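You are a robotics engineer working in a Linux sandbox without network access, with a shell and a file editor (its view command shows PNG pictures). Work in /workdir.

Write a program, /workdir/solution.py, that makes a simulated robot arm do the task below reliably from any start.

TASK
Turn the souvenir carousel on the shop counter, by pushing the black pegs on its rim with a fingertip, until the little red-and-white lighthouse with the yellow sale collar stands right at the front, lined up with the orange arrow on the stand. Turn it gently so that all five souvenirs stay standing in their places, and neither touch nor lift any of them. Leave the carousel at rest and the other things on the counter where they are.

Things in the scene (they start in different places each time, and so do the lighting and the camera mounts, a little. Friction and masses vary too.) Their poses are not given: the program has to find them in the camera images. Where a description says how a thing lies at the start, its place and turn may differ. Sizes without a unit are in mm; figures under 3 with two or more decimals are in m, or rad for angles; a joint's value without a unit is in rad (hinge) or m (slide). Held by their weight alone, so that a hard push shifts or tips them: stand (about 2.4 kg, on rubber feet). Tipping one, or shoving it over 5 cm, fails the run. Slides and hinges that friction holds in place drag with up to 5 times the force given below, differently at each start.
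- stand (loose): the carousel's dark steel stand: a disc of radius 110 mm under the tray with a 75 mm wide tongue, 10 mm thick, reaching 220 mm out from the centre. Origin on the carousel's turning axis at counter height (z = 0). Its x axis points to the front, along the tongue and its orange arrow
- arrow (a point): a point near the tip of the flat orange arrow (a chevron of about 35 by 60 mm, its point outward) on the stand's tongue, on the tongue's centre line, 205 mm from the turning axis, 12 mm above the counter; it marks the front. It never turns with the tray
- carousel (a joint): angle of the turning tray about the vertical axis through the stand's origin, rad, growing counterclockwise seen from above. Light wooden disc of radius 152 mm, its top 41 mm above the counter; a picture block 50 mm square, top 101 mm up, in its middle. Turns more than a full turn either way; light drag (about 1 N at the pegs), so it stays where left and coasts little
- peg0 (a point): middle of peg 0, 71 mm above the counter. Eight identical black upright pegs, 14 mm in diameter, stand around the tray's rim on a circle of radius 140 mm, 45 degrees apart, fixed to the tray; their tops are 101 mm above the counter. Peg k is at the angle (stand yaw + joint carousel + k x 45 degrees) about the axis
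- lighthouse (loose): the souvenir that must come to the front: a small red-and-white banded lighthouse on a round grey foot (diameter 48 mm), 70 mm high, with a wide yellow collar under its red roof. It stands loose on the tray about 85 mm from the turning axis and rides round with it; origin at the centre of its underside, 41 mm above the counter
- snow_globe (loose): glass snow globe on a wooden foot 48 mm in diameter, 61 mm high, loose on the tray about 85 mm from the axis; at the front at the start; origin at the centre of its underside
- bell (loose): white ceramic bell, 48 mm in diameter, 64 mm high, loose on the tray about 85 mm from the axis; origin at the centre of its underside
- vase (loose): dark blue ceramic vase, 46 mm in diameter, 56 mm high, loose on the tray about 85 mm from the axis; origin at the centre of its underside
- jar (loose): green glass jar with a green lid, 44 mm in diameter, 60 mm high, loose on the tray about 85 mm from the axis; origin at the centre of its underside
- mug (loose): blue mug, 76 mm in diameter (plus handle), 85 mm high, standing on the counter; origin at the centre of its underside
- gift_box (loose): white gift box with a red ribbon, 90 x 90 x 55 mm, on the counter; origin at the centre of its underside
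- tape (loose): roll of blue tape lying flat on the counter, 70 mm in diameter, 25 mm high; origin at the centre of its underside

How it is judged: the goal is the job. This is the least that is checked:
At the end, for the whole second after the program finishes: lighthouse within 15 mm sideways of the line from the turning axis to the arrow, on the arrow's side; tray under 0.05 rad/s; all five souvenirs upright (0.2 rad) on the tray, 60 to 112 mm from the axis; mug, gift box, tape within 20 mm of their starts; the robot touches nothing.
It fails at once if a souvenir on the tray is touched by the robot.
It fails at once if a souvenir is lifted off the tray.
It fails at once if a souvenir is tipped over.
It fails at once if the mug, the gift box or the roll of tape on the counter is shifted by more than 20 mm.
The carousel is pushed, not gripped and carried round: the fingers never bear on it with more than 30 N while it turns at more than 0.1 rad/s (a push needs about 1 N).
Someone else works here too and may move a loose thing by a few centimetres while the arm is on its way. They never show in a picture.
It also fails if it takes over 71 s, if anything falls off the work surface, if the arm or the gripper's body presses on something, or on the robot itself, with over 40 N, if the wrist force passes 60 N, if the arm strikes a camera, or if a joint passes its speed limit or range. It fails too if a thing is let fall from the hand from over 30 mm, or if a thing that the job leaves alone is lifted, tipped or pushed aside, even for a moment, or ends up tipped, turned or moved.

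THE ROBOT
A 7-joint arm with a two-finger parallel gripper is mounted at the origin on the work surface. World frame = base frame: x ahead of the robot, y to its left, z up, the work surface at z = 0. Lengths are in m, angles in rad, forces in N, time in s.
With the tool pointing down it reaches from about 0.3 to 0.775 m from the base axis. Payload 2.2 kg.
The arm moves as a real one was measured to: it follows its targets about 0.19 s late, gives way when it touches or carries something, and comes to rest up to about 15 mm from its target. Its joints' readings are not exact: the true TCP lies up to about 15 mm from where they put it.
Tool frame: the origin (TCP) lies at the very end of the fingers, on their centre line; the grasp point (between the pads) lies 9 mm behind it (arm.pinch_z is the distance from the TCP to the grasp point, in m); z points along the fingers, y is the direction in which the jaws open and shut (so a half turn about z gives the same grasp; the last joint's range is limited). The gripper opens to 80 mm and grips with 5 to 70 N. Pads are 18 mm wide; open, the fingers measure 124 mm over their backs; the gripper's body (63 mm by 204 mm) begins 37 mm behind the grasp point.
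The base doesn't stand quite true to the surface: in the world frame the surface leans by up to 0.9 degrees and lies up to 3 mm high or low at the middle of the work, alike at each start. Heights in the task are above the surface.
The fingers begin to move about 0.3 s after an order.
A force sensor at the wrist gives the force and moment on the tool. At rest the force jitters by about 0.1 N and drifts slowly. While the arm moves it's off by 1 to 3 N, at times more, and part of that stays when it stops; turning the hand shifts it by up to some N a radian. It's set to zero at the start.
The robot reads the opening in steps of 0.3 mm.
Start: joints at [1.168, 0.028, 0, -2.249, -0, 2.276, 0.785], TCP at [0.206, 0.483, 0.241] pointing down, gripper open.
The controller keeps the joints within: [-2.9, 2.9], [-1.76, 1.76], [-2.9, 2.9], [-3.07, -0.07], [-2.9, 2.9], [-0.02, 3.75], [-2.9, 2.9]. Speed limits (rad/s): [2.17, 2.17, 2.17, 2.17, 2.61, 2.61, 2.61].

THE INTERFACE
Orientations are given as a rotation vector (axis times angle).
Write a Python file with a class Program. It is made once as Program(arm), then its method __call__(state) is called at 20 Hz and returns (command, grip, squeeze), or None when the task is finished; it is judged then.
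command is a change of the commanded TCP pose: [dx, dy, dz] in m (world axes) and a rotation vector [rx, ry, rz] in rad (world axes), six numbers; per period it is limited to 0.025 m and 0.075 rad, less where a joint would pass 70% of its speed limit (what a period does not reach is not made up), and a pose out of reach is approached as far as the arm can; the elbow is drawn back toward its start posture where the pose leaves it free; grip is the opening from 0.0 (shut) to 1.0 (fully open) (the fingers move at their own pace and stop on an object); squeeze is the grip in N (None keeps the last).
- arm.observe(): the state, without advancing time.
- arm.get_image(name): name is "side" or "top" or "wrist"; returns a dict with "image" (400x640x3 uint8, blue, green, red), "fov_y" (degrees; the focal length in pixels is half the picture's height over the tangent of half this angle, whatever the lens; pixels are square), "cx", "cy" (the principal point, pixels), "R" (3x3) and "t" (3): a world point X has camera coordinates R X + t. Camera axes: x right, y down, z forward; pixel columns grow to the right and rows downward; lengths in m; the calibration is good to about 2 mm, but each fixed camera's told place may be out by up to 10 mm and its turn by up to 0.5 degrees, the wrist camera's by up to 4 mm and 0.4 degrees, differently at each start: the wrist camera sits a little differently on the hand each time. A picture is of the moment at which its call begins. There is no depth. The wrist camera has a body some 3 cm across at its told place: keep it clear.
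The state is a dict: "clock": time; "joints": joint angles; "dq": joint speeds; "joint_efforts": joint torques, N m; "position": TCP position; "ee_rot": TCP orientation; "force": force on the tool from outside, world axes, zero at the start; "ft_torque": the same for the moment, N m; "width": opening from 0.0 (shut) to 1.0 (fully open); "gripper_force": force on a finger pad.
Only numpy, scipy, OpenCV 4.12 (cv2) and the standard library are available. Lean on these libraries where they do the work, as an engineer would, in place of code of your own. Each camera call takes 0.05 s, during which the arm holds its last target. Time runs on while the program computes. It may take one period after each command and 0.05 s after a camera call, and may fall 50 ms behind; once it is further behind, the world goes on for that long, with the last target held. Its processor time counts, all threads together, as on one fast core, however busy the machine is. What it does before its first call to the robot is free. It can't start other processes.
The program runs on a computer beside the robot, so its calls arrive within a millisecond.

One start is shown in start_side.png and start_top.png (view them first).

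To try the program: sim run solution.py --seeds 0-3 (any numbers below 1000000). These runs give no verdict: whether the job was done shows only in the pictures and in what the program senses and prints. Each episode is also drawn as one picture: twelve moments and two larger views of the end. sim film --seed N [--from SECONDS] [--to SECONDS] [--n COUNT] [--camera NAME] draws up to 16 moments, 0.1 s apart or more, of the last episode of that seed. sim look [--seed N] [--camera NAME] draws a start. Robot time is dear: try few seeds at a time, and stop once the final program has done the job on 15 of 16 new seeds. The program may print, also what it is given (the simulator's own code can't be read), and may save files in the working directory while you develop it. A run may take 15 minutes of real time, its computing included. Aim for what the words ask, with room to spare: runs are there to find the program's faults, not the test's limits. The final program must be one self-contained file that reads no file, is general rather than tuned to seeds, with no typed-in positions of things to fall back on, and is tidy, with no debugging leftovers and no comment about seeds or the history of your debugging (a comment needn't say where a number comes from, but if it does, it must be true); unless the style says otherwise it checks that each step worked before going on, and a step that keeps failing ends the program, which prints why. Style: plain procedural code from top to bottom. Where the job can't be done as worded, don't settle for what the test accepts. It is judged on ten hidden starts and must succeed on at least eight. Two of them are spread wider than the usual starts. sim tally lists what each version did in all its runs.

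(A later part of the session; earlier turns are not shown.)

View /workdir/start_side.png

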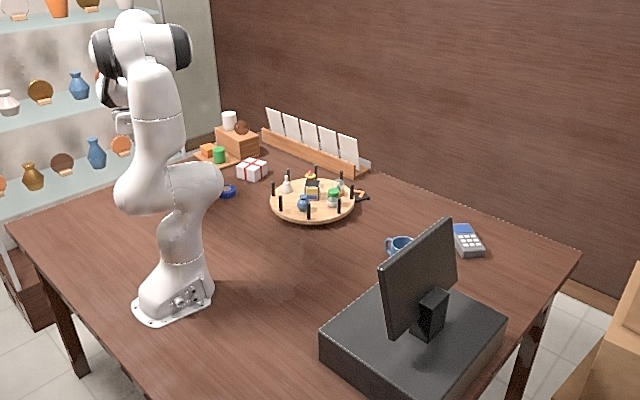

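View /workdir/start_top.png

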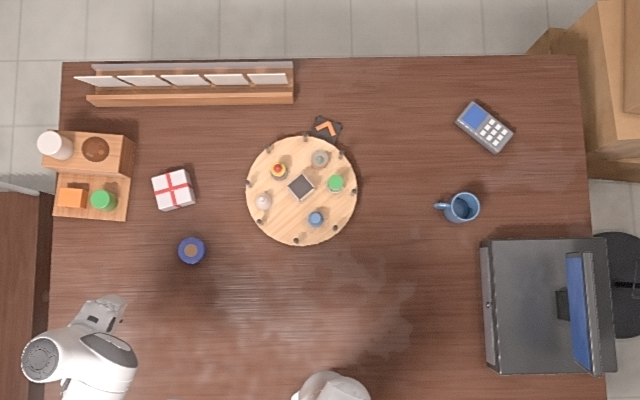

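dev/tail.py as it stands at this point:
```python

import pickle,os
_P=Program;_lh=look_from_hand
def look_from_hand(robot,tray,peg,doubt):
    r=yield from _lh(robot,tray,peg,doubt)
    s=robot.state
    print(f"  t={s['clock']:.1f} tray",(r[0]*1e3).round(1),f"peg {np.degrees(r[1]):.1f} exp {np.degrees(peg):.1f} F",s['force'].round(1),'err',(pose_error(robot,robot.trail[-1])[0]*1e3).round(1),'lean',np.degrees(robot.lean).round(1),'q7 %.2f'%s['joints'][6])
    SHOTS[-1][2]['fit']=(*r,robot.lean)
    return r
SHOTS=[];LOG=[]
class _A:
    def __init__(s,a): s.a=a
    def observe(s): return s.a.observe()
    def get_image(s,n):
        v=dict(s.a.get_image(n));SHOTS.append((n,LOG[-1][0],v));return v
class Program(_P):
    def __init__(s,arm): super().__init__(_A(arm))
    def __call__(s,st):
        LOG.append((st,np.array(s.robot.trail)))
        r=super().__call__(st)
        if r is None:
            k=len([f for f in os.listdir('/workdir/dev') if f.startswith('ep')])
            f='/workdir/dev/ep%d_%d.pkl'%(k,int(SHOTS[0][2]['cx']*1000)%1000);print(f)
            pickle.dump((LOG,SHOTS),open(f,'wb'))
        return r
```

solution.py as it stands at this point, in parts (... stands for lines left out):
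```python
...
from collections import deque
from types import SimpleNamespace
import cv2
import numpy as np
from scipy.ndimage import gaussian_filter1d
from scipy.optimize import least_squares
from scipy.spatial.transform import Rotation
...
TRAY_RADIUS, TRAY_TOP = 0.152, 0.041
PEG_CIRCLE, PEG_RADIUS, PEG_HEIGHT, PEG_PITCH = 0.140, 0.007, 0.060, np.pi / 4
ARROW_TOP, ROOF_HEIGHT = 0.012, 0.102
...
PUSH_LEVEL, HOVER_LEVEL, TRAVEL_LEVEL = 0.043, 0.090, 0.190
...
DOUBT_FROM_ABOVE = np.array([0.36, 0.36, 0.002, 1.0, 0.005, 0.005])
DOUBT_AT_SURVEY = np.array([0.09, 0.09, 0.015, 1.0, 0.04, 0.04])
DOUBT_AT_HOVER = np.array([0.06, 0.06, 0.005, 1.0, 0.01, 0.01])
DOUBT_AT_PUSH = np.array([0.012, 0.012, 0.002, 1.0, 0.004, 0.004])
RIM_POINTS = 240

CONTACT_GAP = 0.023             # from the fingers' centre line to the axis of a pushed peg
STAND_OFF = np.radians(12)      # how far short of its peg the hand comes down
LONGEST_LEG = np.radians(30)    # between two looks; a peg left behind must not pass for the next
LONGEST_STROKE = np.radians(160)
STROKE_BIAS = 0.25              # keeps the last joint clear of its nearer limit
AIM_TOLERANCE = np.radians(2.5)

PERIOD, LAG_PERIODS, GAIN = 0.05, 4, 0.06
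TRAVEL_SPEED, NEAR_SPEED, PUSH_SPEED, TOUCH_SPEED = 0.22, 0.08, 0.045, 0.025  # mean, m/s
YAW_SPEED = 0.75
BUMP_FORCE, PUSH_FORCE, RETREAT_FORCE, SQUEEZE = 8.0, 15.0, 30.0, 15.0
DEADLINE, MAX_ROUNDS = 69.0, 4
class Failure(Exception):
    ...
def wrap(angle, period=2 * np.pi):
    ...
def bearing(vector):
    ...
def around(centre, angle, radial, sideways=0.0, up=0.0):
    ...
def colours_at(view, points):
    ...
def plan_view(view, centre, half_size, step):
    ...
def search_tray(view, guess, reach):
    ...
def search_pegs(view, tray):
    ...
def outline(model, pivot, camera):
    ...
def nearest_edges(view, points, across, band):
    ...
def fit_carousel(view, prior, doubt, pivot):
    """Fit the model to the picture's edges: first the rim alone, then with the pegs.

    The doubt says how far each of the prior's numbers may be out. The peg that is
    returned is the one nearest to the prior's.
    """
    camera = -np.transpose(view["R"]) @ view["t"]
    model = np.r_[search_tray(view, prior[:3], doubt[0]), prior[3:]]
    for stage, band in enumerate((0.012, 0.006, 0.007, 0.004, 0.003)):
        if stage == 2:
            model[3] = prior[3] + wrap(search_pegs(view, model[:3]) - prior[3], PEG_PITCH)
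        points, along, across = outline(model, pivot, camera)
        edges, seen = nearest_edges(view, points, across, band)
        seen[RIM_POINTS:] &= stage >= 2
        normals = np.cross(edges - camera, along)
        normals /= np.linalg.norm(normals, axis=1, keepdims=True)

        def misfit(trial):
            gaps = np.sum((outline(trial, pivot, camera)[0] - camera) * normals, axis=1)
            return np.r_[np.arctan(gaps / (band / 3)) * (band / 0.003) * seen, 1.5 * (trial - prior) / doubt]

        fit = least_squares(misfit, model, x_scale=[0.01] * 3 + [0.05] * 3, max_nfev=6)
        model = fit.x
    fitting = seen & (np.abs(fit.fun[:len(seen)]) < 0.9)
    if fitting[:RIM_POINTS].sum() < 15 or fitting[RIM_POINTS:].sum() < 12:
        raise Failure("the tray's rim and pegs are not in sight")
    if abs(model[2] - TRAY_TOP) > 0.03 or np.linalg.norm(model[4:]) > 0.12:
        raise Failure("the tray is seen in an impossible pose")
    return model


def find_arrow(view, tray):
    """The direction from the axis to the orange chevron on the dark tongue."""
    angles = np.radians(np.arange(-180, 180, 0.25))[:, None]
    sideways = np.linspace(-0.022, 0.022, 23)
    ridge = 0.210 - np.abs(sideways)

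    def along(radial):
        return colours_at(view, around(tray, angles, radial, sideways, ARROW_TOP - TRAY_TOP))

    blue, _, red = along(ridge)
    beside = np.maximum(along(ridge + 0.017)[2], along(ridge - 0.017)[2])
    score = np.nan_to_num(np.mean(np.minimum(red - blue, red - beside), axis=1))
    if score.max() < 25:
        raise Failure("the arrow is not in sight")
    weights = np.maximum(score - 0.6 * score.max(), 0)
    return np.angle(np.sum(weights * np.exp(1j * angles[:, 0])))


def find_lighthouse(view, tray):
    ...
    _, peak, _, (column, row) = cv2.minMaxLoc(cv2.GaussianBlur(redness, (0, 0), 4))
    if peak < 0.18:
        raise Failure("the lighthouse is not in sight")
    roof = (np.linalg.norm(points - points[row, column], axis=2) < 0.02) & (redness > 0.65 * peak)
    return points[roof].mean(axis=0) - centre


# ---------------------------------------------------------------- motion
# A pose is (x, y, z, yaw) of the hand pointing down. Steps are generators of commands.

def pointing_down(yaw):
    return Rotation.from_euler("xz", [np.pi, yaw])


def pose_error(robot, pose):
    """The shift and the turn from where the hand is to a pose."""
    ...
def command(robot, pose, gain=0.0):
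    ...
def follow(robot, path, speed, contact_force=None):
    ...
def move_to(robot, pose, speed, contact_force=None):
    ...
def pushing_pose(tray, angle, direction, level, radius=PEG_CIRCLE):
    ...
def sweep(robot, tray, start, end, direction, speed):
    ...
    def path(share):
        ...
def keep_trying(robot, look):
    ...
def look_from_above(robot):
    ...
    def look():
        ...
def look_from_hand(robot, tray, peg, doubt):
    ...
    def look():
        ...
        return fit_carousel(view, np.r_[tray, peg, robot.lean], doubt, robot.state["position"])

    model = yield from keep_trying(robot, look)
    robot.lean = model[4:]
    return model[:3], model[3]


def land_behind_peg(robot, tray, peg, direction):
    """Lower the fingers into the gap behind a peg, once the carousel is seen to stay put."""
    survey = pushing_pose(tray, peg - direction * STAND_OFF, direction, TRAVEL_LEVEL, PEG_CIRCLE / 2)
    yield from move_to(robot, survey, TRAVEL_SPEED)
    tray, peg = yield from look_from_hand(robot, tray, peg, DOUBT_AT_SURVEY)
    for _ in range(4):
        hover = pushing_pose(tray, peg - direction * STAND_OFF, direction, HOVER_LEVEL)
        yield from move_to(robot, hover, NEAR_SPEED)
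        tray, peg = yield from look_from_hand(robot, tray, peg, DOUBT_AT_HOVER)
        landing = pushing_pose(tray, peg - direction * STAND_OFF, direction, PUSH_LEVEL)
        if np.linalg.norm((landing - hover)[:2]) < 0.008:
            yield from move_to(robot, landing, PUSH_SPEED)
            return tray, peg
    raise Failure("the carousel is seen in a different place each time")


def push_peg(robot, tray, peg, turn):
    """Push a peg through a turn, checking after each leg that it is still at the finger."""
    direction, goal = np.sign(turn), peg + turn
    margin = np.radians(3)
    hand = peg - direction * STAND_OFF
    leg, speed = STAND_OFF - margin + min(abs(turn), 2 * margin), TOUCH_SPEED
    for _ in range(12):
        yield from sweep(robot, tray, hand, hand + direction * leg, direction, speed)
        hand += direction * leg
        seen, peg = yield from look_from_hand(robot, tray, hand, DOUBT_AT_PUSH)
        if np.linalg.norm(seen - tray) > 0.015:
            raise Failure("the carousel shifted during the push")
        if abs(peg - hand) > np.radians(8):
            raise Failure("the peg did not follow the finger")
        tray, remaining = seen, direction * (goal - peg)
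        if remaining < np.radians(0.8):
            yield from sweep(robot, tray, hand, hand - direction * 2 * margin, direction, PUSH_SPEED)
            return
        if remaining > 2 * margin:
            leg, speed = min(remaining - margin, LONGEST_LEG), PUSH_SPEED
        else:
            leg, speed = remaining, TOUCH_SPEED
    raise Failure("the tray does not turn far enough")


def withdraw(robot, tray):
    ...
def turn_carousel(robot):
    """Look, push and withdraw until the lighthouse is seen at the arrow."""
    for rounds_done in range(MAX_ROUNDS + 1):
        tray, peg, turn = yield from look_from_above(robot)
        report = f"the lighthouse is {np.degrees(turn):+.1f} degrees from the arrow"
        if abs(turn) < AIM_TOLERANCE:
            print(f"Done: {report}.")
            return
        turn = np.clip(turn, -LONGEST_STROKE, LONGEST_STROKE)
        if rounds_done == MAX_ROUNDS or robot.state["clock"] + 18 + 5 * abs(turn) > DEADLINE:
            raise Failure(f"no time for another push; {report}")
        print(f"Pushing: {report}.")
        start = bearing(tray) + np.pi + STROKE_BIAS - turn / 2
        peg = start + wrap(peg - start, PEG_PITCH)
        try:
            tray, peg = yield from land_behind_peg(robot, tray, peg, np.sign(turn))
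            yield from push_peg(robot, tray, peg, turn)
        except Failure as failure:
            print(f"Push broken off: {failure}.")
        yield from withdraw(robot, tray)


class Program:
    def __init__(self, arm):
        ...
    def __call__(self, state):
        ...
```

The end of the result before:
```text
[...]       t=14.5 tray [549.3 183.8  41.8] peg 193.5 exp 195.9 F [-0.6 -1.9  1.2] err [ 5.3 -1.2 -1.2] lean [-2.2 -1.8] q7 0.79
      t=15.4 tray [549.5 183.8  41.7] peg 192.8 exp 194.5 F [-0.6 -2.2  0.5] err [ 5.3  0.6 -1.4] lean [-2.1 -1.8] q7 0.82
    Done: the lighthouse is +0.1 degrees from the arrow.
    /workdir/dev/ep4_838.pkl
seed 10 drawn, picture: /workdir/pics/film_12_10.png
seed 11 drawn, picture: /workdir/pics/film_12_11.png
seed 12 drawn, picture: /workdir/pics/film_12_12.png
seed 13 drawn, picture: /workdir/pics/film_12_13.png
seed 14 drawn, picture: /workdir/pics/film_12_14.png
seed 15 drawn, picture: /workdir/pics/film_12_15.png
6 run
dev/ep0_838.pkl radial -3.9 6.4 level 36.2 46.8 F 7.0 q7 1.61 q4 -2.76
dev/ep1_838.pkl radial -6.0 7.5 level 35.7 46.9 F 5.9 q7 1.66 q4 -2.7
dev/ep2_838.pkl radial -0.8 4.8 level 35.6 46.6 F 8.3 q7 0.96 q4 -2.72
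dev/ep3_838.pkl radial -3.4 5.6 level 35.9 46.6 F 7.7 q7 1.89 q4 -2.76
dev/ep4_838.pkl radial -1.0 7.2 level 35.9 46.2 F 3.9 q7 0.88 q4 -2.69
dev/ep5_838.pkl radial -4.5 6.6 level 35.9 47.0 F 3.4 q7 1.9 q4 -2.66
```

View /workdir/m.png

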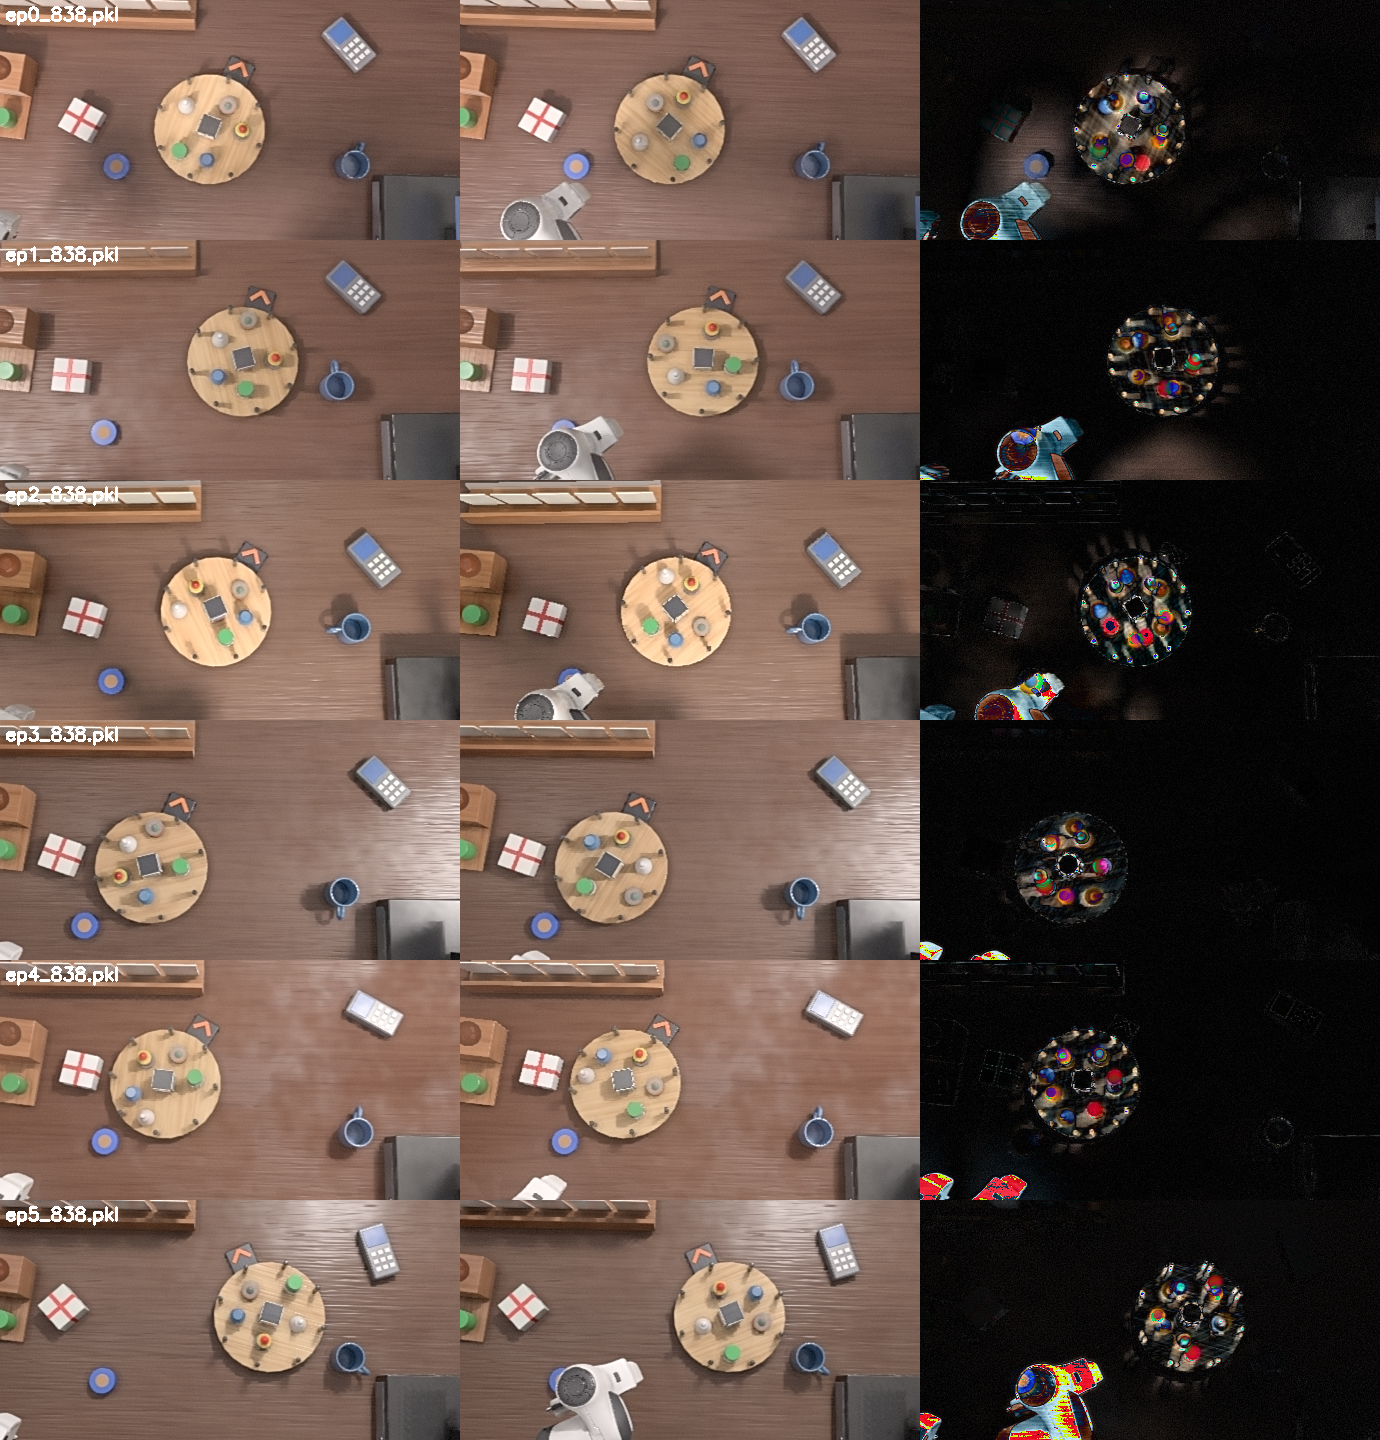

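```bash
cd /workdir; for s in $(seq 100 129); do sim look --seed $s --camera top; done | awk '{print $2}' > dev/looks.txt
cat > dev/h.py <<'E'
import pickle,cv2,numpy as np,sys,glob
src=open('solution.py').read().replace("    if fitting[:RIM","    Q[:]=[fitting[:RIM_POINTS].sum(),fitting[RIM_POINTS:].sum()]\n    if fitting[:RIM").replace("    if score.max() < 25","    Q.append(round(score.max()));Q.append(round(score[np.abs(wrap(angles[:,0]-angles[score.argmax(),0]))>.2].max()))\n    if score.max() < 25").replace("    if peak <","    Q.append(round(peak,2));Q.append(round(float((cv2.GaussianBlur(redness,(0,0),4)*(np.linalg.norm(points-points[row,column],axis=2)>.03)).max()),2))\n    if peak <")
Q=[];exec(src)
eps=[pickle.load(open(f,'rb'))[1] for f in sorted(glob.glob('dev/ep*'))]
v=dict(eps[0][0][2]);c=np.array([.54,0,.041])
for f in open('dev/looks.txt').read().split():
    v['image']=cv2.imread(f)
    try:
        M=fit_carousel(v,np.r_[c,0,0,0],DOUBT_FROM_ABOVE,c);a=find_arrow(v,M[:3]);L=find_lighthouse(v,M[:3])
        print(f[-11:],(M[:3]*1e3).round(),np.degrees([a,wrap(a-bearing(L))]).round(),round(np.linalg.norm(L),3),[float(q) for q in Q])
    except Failure as e: print(f,e,Q)
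rng=np.random.default_rng(0)
for name,sel,D,d in(('survey',[0],DOUBT_AT_SURVEY,.06),('hover',[1],DOUBT_AT_HOVER,.04),('push small',[2,3,4],DOUBT_AT_PUSH,.008),('push big',[3],DOUBT_AT_PUSH,.03)):
  out=[]
  for sh in eps:
    w=[s for s in sh if s[0]=='wrist']
    for k in sel:
      _,st,v=w[k];T,p,ln=v['fit']
      for r in range(4 if len(sel)==1 else 2):
        pr=np.r_[around(T,rng.uniform(0,7),d,0,rng.uniform(-1,1)*D[2]),p+rng.uniform(-.1,.1),ln*(k>0)]
        try: M=fit_carousel(v,pr,D,st['position']);out.append('%.0f/%.1f'%(np.linalg.norm(M[:3]-T)*1e3,np.degrees(M[3]-p))+('(%d,%d)'%tuple(Q) if 'push' in name else ''))
        except Failure: out.append('X')
  print(name,*out)
E
python3 dev/h.py
```

```bash
cd /workdir; cat > dev/inj1.py <<'E'

_la=look_from_above;_n=[0]
def look_from_above(robot):
    t,p,turn=yield from _la(robot);_n[0]+=1
    if _n[0]==1: return t+(.03,-.03,0),p+.15,turn+np.sign(turn)*np.radians(4.5)
    return t,p,turn
E
cat > dev/inj2.py <<'E'

_la=look_from_above;_n=[0]
def look_from_above(robot):
    global PUSH_FORCE
    _n[0]+=1;PUSH_FORCE=3.5 if _n[0]==1 else 15.
    return (yield from _la(robot))
E
mkdir -p dev/k; cat solution.py dev/tail.py dev/inj1.py | sed 's#/workdir/dev/ep#/workdir/dev/k/ep#' > dev/run1.py; cat solution.py dev/tail.py dev/inj2.py | sed 's#/workdir/dev/ep#/workdir/dev/k/fp#'> dev/run2.py; sim run dev/run1.py --seeds 4; sim run dev/run2.py --seeds 12
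```

```text
look_11.png [505.  -1.  40.] [-29. -55.] 0.106 [203.0, 137.0, 115.0, 13.0, 0.3, 0.11]
look_12.png [498. -36.  46.] [   6. -131.] 0.102 [95.0, 137.0, 109.0, 14.0, 0.35, 0.11]
look_13.png [493.  99.  30.] [ -12. -132.] 0.092 [178.0, 124.0, 93.0, 6.0, 0.31, 0.11]
look_14.png [548. -78.  52.] [  27. -149.] 0.097 [185.0, 119.0, 115.0, 15.0, 0.34, 0.09]
look_15.png [530. 121.  49.] [-24. -70.] 0.094 [190.0, 134.0, 101.0, 10.0, 0.33, 0.1]
look_16.png [542.  59.  49.] [   1. -150.] 0.069 [183.0, 128.0, 50.0, 5.0, 0.38, 0.13]
look_17.png [552. -39.  36.] [  0. -77.] 0.081 [185.0, 101.0, 103.0, 4.0, 0.35, 0.12]
look_18.png [490.  94.  33.] [ 18. 116.] 0.097 [195.0, 139.0, 94.0, 4.0, 0.32, 0.11]
look_19.png [482. -94.  52.] [-11.  70.] 0.091 [127.0, 91.0, 77.0, 8.0, 0.38, 0.1]
look_20.png [483. 143.  49.] [-11.  65.] 0.079 [200.0, 119.0, 107.0, 8.0, 0.33, 0.11]
look_21.png [490.  12.  45.] [   1. -121.] 0.091 [192.0, 143.0, 107.0, 10.0, 0.37, 0.11]
look_22.png [482.   6.  37.] [13. 58.] 0.093 [203.0, 87.0, 100.0, 5.0, 0.35, 0.11]
look_23.png [489. 179.  43.] [-32.  71.] 0.083 [202.0, 135.0, 110.0, 12.0, 0.38, 0.13]
look_24.png [ 497. -121.   37.] [  9. 140.] 0.082 [190.0, 86.0, 103.0, 5.0, 0.32, 0.09]
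look_25.png [532. -24.  49.] [15. 81.] 0.087 [88.0, 108.0, 99.0, 14.0, 0.32, 0.12]
look_26.png [528. -97.  51.] [24. 63.] 0.108 [118.0, 114.0, 81.0, 6.0, 0.34, 0.11]
look_27.png [484.  61.  51.] [  34. -144.] 0.083 [86.0, 116.0, 105.0, 16.0, 0.33, 0.1]
look_28.png [ 485. -103.   46.] [-8. 73.] 0.082 [202.0, 127.0, 97.0, 6.0, 0.35, 0.12]
look_29.png [528. -29.  45.] [-17.  63.] 0.084 [196.0, 103.0, 107.0, 9.0, 0.36, 0.11]
look_30.png [474. 111.  49.] [-23. -82.] 0.083 [141.0, 114.0, 112.0, 13.0, 0.33, 0.09]
look_31.png [ 543. -144.   39.] [ 13. 135.] 0.081 [208.0, 100.0, 105.0, 4.0, 0.34, 0.11]
look_32.png [466. -91.  42.] [   8. -142.] 0.086 [206.0, 146.0, 106.0, 7.0, 0.32, 0.11]
look_33.png [ 565. -104.   34.] [-17. 131.] 0.083 [190.0, 104.0, 98.0, 6.0, 0.3, 0.1]
look_34.png [ 495. -213.   37.] [-20.  80.] 0.085 [200.0, 106.0, 112.0, 6.0, 0.37, 0.11]
look_35.png [531. -69.  47.] [ 18. -77.] 0.092 [136.0, 136.0, 102.0, 7.0, 0.33, 0.1]
look_36.png [560.  75.  45.] [-19. 142.] 0.069 [193.0, 93.0, 105.0, 11.0, 0.28, 0.1]
look_37.png [494. 110.  34.] [35. 66.] 0.089 [196.0, 135.0, 97.0, 13.0, 0.37, 0.13]
look_38.png [ 473. -130.   41.] [ 29. -56.] 0.096 [200.0, 112.0, 79.0, 4.0, 0.35, 0.12]
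look_39.png [552.  87.  40.] [  -5. -145.] 0.085 [199.0, 120.0, 105.0, 12.0, 0.33, 0.1]
look_40.png [473. -56.  42.] [30. 68.] 0.08 [207.0, 131.0, 103.0, 4.0, 0.35, 0.09]
survey 0/-0.0 0/0.0 1/0.1 0/0.0 4/0.5 0/-0.0 0/0.0 0/0.0 0/-0.0 0/-0.0 0/-0.0 0/-0.1 4/0.1 4/0.1 0/0.0 2/-0.2 0/0.0 1/-0.1 3/-0.2 4/-0.3 0/-0.0 0/-0.0 0/0.0 0/0.0
hover 0/-0.0 0/0.0 0/0.0 0/-0.0 0/-0.0 0/-0.1 0/0.1 0/0.0 0/-0.0 1/-0.0 0/-0.0 1/-0.0 0/-0.1 0/-0.1 1/-0.1 0/-0.1 0/0.0 0/-0.0 0/-0.0 0/-0.0 0/-0.1 0/-0.1 0/-0.0 0/-0.1
push small 1/0.1(41,43) 0/-0.0(42,42) 0/0.1(43,52) 0/0.0(43,54) 0/-0.0(49,50) 0/-0.0(49,51) 0/0.0(58,45) 0/0.0(58,45) 0/-0.0(58,47) 0/-0.0(59,49) 1/0.0(58,45) 1/0.1(58,45) 0/0.0(55,38) 0/0.0(54,41) 0/-0.0(56,47) 1/0.1(55,52) 1/-0.0(53,39) 1/-0.0(53,39) 0/0.1(56,47) 0/0.0(56,48) 0/-0.0(57,38) 0/-0.1(57,40) 1/0.0(55,40) 1/0.0(55,39) 1/-0.1(57,45) 0/-0.1(57,42) 1/-0.1(53,42) 1/-0.1(54,35) 1/-0.0(55,25) 0/-0.0(55,27) 0/-0.0(55,47) 0/0.0(55,47) 0/0.0(55,28) 0/0.0(56,27) 0/-0.0(54,30) 0/-0.0(55,29)
push big X 43/14.3(17,14) 0/-0.1(43,50) 27/3.6(17,20) 19/0.4(19,22) 0/0.0(58,47) 27/-12.0(17,15) 28/-12.4(19,15) X X X 1/-0.0(55,53) 2/0.0(56,40) 19/-7.1(15,25) 0/-0.0(57,38) 20/-7.5(15,25) 1/-0.1(53,39) 1/-0.1(54,39) X 1/-0.1(54,34) 0/-0.0(56,31) X 23/8.1(16,26) 0/0.1(56,27)
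```

```text
seed 4: ran (27.83 s, 0.23 s of it while the program computed)
  peaks (forces smoothed over 0.04 s; joint_speed as a share of its limit): {'wrist_N': 9.45, 'joint_speed': 0.37}
  printed:
    Pushing: the lighthouse is +165.8 degrees from the arrow.
      t=4.1 tray [548.5 107.4  36.4] peg 100.1 exp 107.8 F [ 0.9  1.1 -0.3] err [-4.7 -0.3  2.2] lean [-0.8 -0.3] q7 2.49
      t=6.2 tray [550.9 110.5  35.8] peg 100.7 exp 100.1 F [1.3 0.9 0.1] err [-1.6 -0.7  2.1] lean [-1.2 -0.3] q7 2.75
      t=9.7 tray [551.2 112.3  36. ] peg 103.1 exp 103.7 F [ 3.7  2.5 -0.4] err [-2.6 -3.   0. ] lean [-1.2 -0.3] q7 2.54
      t=11.8 tray [550.1 115.8  35. ] peg 136.3 exp 133.7 F [ 1.8  3.9 -0.9] err [ 4.7  1.1 -0.4] lean [-1.3 -0.3] q7 2.06
      t=13.8 tray [547.5 117.5  34.4] peg 165.9 exp 163.7 F [-0.2  4.4  1.2] err [ 2.9  2.9 -1. ] lean [-1.3 -0.4] q7 1.47
      t=15.9 tray [545.1 116.8  34.5] peg 195.5 exp 193.7 F [-1.8  3.3  5. ] err [ 0.4  3.1 -1.8] lean [-1.3 -0.5] q7 0.80
      t=18.0 tray [544.  114.7  35.2] peg 224.7 exp 223.7 F [-1.5  3.1  4.4] err [ 1.8  2.7 -2.7] lean [-1.3 -0.6] q7 0.10
      t=20.1 tray [543.9 111.6  36.3] peg 256.0 exp 253.7 F [-2.7 -0.1  8.5] err [-3.4  3.5 -2.8] lean [-1.3 -0.7] q7 -0.52
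      t=21.1 tray [543.9 111.6  37.1] peg 260.3 exp 258.4 F [-3.2  0.4  9.2] err [-2.5  0.3 -1.8] lean [-1.3 -0.7] q7 -0.61
    Done: the lighthouse is +0.4 degrees from the arrow.
    /workdir/dev/k/ep6_838.pkl
seed 4 drawn, picture: /workdir/pics/film_13_4.png
1 run
seed 12: ran (40.05 s, 0.4 s of it while the program computed)
  peaks (forces smoothed over 0.04 s; joint_speed as a share of its limit): {'wrist_N': 6.96, 'joint_speed': 0.58}
  printed:
    Pushing: the lighthouse is -134.4 degrees from the arrow.
      t=3.7 tray [496.1 185.7  42.6] peg 284.7 exp 284.5 F [-0.1  0.1 -0. ] err [-4.4 -1.6  3.7] lean [-1.8 -1.3] q7 -1.05
      t=5.8 tray [494.7 185.7  45. ] peg 285.3 exp 284.7 F [-0.4  0.1 -0.1] err [0.7 1.  1.7] lean [-1.8 -1.3] q7 -1.17
    Push broken off: the hand met a force of 4 N.
    Pushing: the lighthouse is -134.0 degrees from the arrow.
      t=17.0 tray [494.3 190.2  43.7] peg 284.1 exp 284.1 F [-0.1  0.1  0.1] err [-5.3 -1.9  0.7] lean [-2.8 -1.8] q7 -1.01
      t=19.0 tray [494.8 187.5  45.6] peg 284.4 exp 284.1 F [-0.1 -0.3  0.2] err [1.2 1.2 1.7] lean [-2.6 -1.5] q7 -1.14
      t=22.4 tray [495.3 187.5  45.1] peg 283.2 exp 281.4 F [ 3.1  0.4 -2.3] err [-4.3 -0.1  2.2] lean [-2.5 -1.5] q7 -0.93
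      t=24.5 tray [495.2 190.3  44. ] peg 251.4 exp 251.4 F [ 2.9 -1.  -1.5] err [ 3.7  1.7 -2. ] lean [-2.5 -1.4] q7 -0.39
      t=26.7 tray [495.6 192.5  41.6] peg 221.4 exp 221.4 F [ 1.1 -2.8  1. ] err [ 4.1 -0.1 -0.9] lean [-2.4 -1.4] q7 0.26
      t=28.9 tray [497.4 194.6  40.4] peg 191.5 exp 191.4 F [-1.2 -3.1  4.6] err [ 2.9 -2.  -1.9] lean [-2.3 -1.4] q7 0.99
      t=31.0 tray [499.7 194.6  39.7] peg 160.3 exp 161.4 F [-1.5 -2.4  5.7] err [ 1.1 -4.2 -1.6] lean [-2.2 -1.4] q7 1.69
      t=31.9 tray [500.1 193.9  39.5] peg 153.0 exp 154.5 F [-1.1 -0.8  2.5] err [ 1.5 -4.1 -0.1] lean [-2.1 -1.5] q7 1.83
      t=32.7 tray [499.9 193.7  39.1] peg 151.3 exp 151.9 F [-3.4 -1.6  4.6] err [ 2.4 -2.   1. ] lean [-2.  -1.6] q7 1.88
      t=33.6 tray [499.7 193.6  38.8] peg 150.8 exp 151.0 F [-4.2 -1.3  4.4] err [ 2.2 -1.4  0.6] lean [-1.9 -1.6] q7 1.89
    Done: the lighthouse is +1.5 degrees from the arrow.
    /workdir/dev/k/fp6_838.pkl
seed 12 drawn, picture: /workdir/pics/film_14_12.png
1 run
```

```bash
cd /workdir; cat > dev/i.py <<'E'
import pickle,cv2,numpy as np,sys,glob
exec(open('solution.py').read())
eps=[pickle.load(open(f,'rb'))[1] for f in sorted(glob.glob('dev/ep*')+glob.glob('dev/k/e*'))]
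c=np.array([.54,0,.041]);vs=[e[0][2] for e in eps]
for k in (11,12,14,16,18,26,36,38): vs.append(dict(vs[0],image=cv2.imread(f'pics/look_{k}.png')))
ims=[]
for v in vs:
    M=fit_carousel(v,np.r_[c,0,0,0],DOUBT_FROM_ABOVE,c)
    im=np.moveaxis(plan_view(v,M[:3]+(0,0,.043),.17,.001)[1],0,-1).astype(np.uint8).copy()
    for r in (109,131): cv2.circle(im,(170,170),r,(0,0,255),1)
    cv2.putText(im,'%.0f'%(1e3*np.linalg.norm(find_lighthouse(v,M[:3]))),(5,20),0,.6,(255,255,255),2);ims.append(im)
cv2.imwrite('m.png',np.vstack([np.hstack(ims[i:i+5]) for i in range(0,15,5)]))
E
python3 dev/i.py
```

View /workdir/m.png

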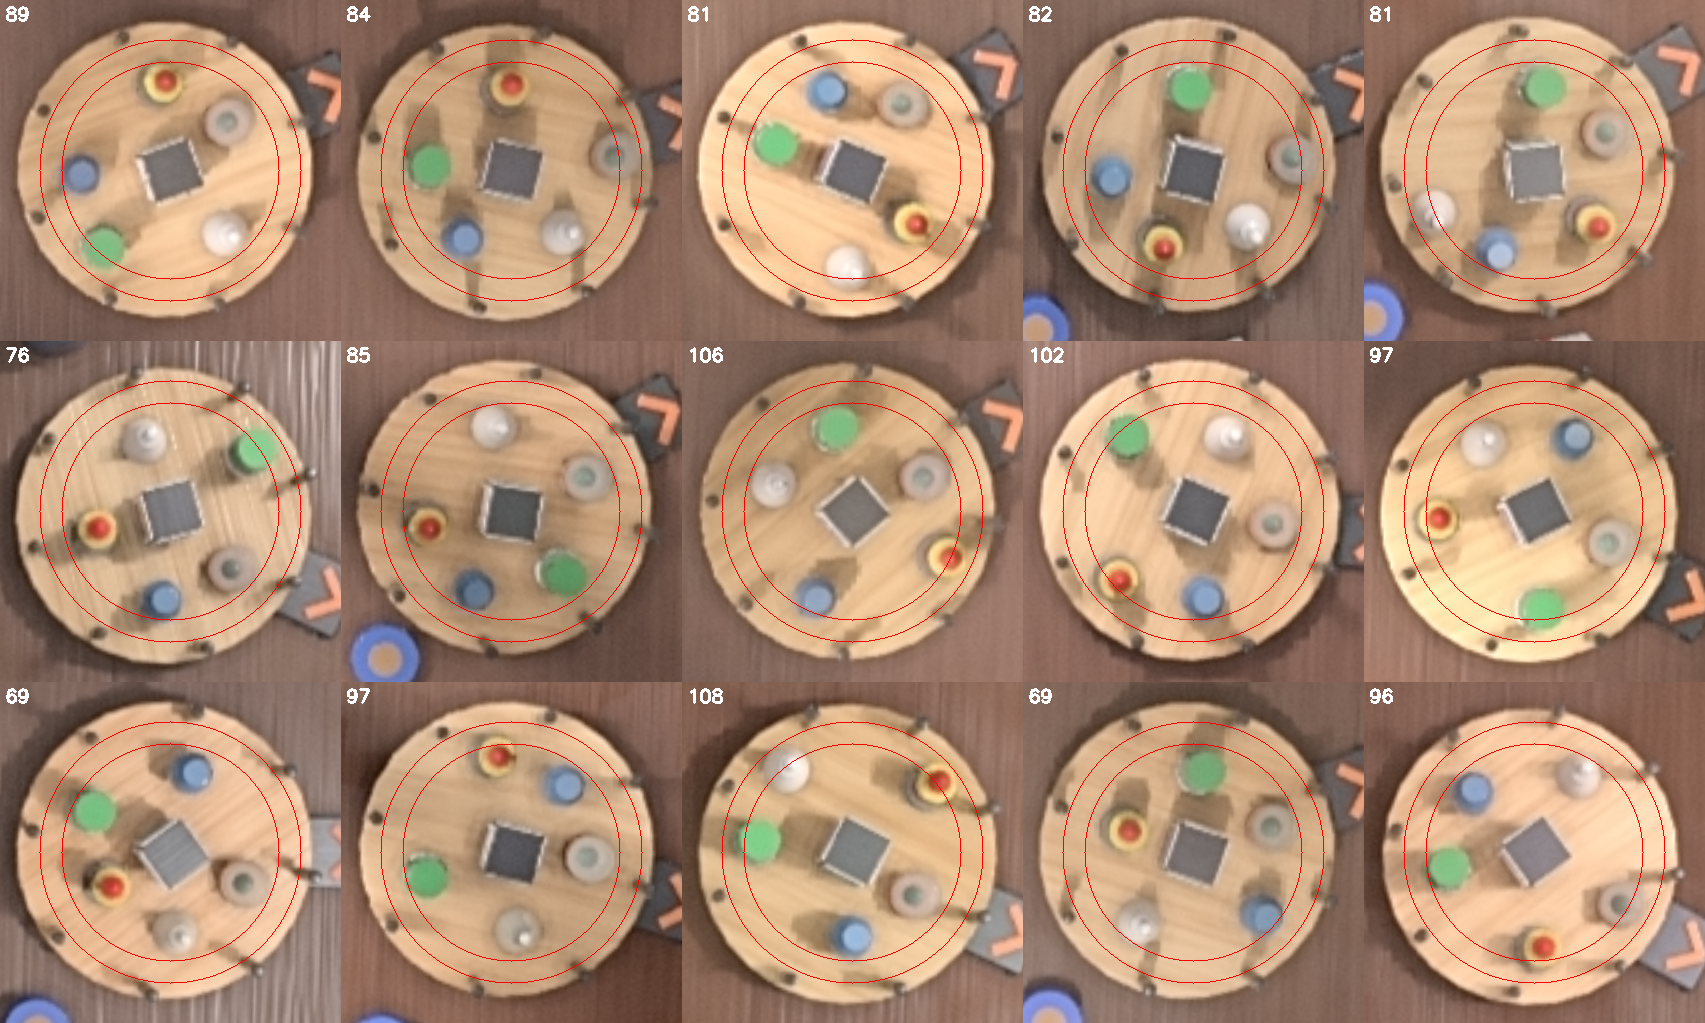

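```bash
cd /workdir; python3 - <<'E'
s=open('solution.py').read()
s=s.replace('''LONGEST_STROKE = np.radians(160)
STROKE_BIAS = 0.25              # keeps the last joint clear of its nearer limit
''','''WORKING_ARC = np.radians([-105, 140])  # about the rim's nearest point; within joint range and reach
''').replace("sum() < 15 or fitting","sum() < 20 or fitting")
s=s.replace('''

# ---------------------------------------------------------------- motion''','''

def crowding(view, tray, peg, direction):
    """How much of the gap behind a peg is hidden by souvenirs, from 0 (bare wood) to 1."""
    def hues(angles, radii):
        blue, green, red = colours_at(view, around(tray, angles[:, None], radii)) + 5
        return np.log(np.dstack([blue / red, green / red]))

    wood = np.nanmedian(hues(np.radians(np.arange(360)), np.linspace(0.125, 0.146, 8)), axis=(0, 1))
    radii = np.linspace(0.105, 0.146, 42)
    gap = hues(peg - direction * np.radians(np.arange(5, 32, 0.5)), radii)
    bare = np.linalg.norm(gap - wood, axis=2) < 0.11
    return np.average(1 - bare.mean(axis=0), weights=radii - radii[0])


# ---------------------------------------------------------------- motion''')
a=s.index('def land_behind_peg'); b=s.index('    for _ in range(4):')
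s=s[:a]+'''def choose_peg(robot, tray, peg, turn):
    """Survey the tray from close by, and pick a peg with room behind it and ahead of it.

    Returns the tray, the peg's angle and as much of the turn as one stroke can do.
    """
    direction = np.sign(turn)
    low, high = bearing(tray) + np.pi + WORKING_ARC
    middle = (low + high - turn) / 2
    survey = pushing_pose(tray, middle - direction * STAND_OFF, direction, TRAVEL_LEVEL, PEG_CIRCLE / 2)
    yield from move_to(robot, survey, TRAVEL_SPEED)
    tray, peg = yield from look_from_hand(robot, tray, middle + wrap(peg - middle, PEG_PITCH), DOUBT_AT_SURVEY)
    view = robot.arm.get_image("wrist")
    choices = []
    for start in peg + PEG_PITCH * np.array([-1, 0, 1]):
        if low < start - direction * STAND_OFF < high:
            stroke = np.clip(start + turn, low, high) - start
            cost = crowding(view, tray, start, direction) + 0.03 * abs(start - middle)
            choices.append((cost + 0.15 * (abs(turn - stroke) > AIM_TOLERANCE / 2), start, stroke))
    _, peg, stroke = min(choices)
    return tray, peg, stroke


def land_behind_peg(robot, tray, peg, direction):
    """Lower the fingers into the gap behind a peg, once the carousel is seen to stay put."""
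'''+s[b:]
s=s.replace('''        turn = np.clip(turn, -LONGEST_STROKE, LONGEST_STROKE)
''','').replace('''        start = bearing(tray) + np.pi + STROKE_BIAS - turn / 2
        peg = start + wrap(peg - start, PEG_PITCH)
        try:
''','''        try:
            tray, peg, stroke = yield from choose_peg(robot, tray, peg, turn)
''').replace("push_peg(robot, tray, peg, turn)\n        except","push_peg(robot, tray, peg, stroke)\n        except")
open('solution.py','w').write(s)
E
cat > dev/j.py <<'E'
import pickle,cv2,numpy as np,sys,glob
exec(open('solution.py').read())
ims=[]
for f in sys.argv[1:]:
    sh=pickle.load(open(f,'rb'))[1];v=[s[2] for s in sh if s[0]=='wrist'][0];T,p,_=v['fit']
    d=np.sign(wrap(find_arrow(sh[0][2],t:=fit_carousel(sh[0][2],np.r_[.54,0,.041,0,0,0],DOUBT_FROM_ABOVE,np.array([.54,0,.041]))[:3])-bearing(find_lighthouse(sh[0][2],t))))
    col=plan_view(v,T,.17,.0007)[1];im=np.moveaxis(np.nan_to_num(col),0,-1).astype(np.uint8).copy()
    for k in (-1,0,1):
        q=p+k*PEG_PITCH;c=crowding(v,T,q,d)
        P=np.vstack([around(0,q-d*np.radians([5,18,32]),.105),around(0,q-d*np.radians([32,18,5]),.146)])[:,:2]/.0007+243
        cv2.polylines(im,[P.astype(np.int32)],True,(0,0,255));cv2.putText(im,'%.2f'%c,tuple((P[4]-(20,0)).astype(int).tolist()),0,.6,(0,255,255),2)
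    ims.append(im)
while len(ims)%4: ims.append(ims[0]*0)
cv2.imwrite('m.png',np.vstack([np.hstack(ims[i:i+4]) for i in range(0,len(ims),4)]))
E
python3 dev/j.py dev/ep* dev/k/e* dev/old/ep*
```

View /workdir/m.png

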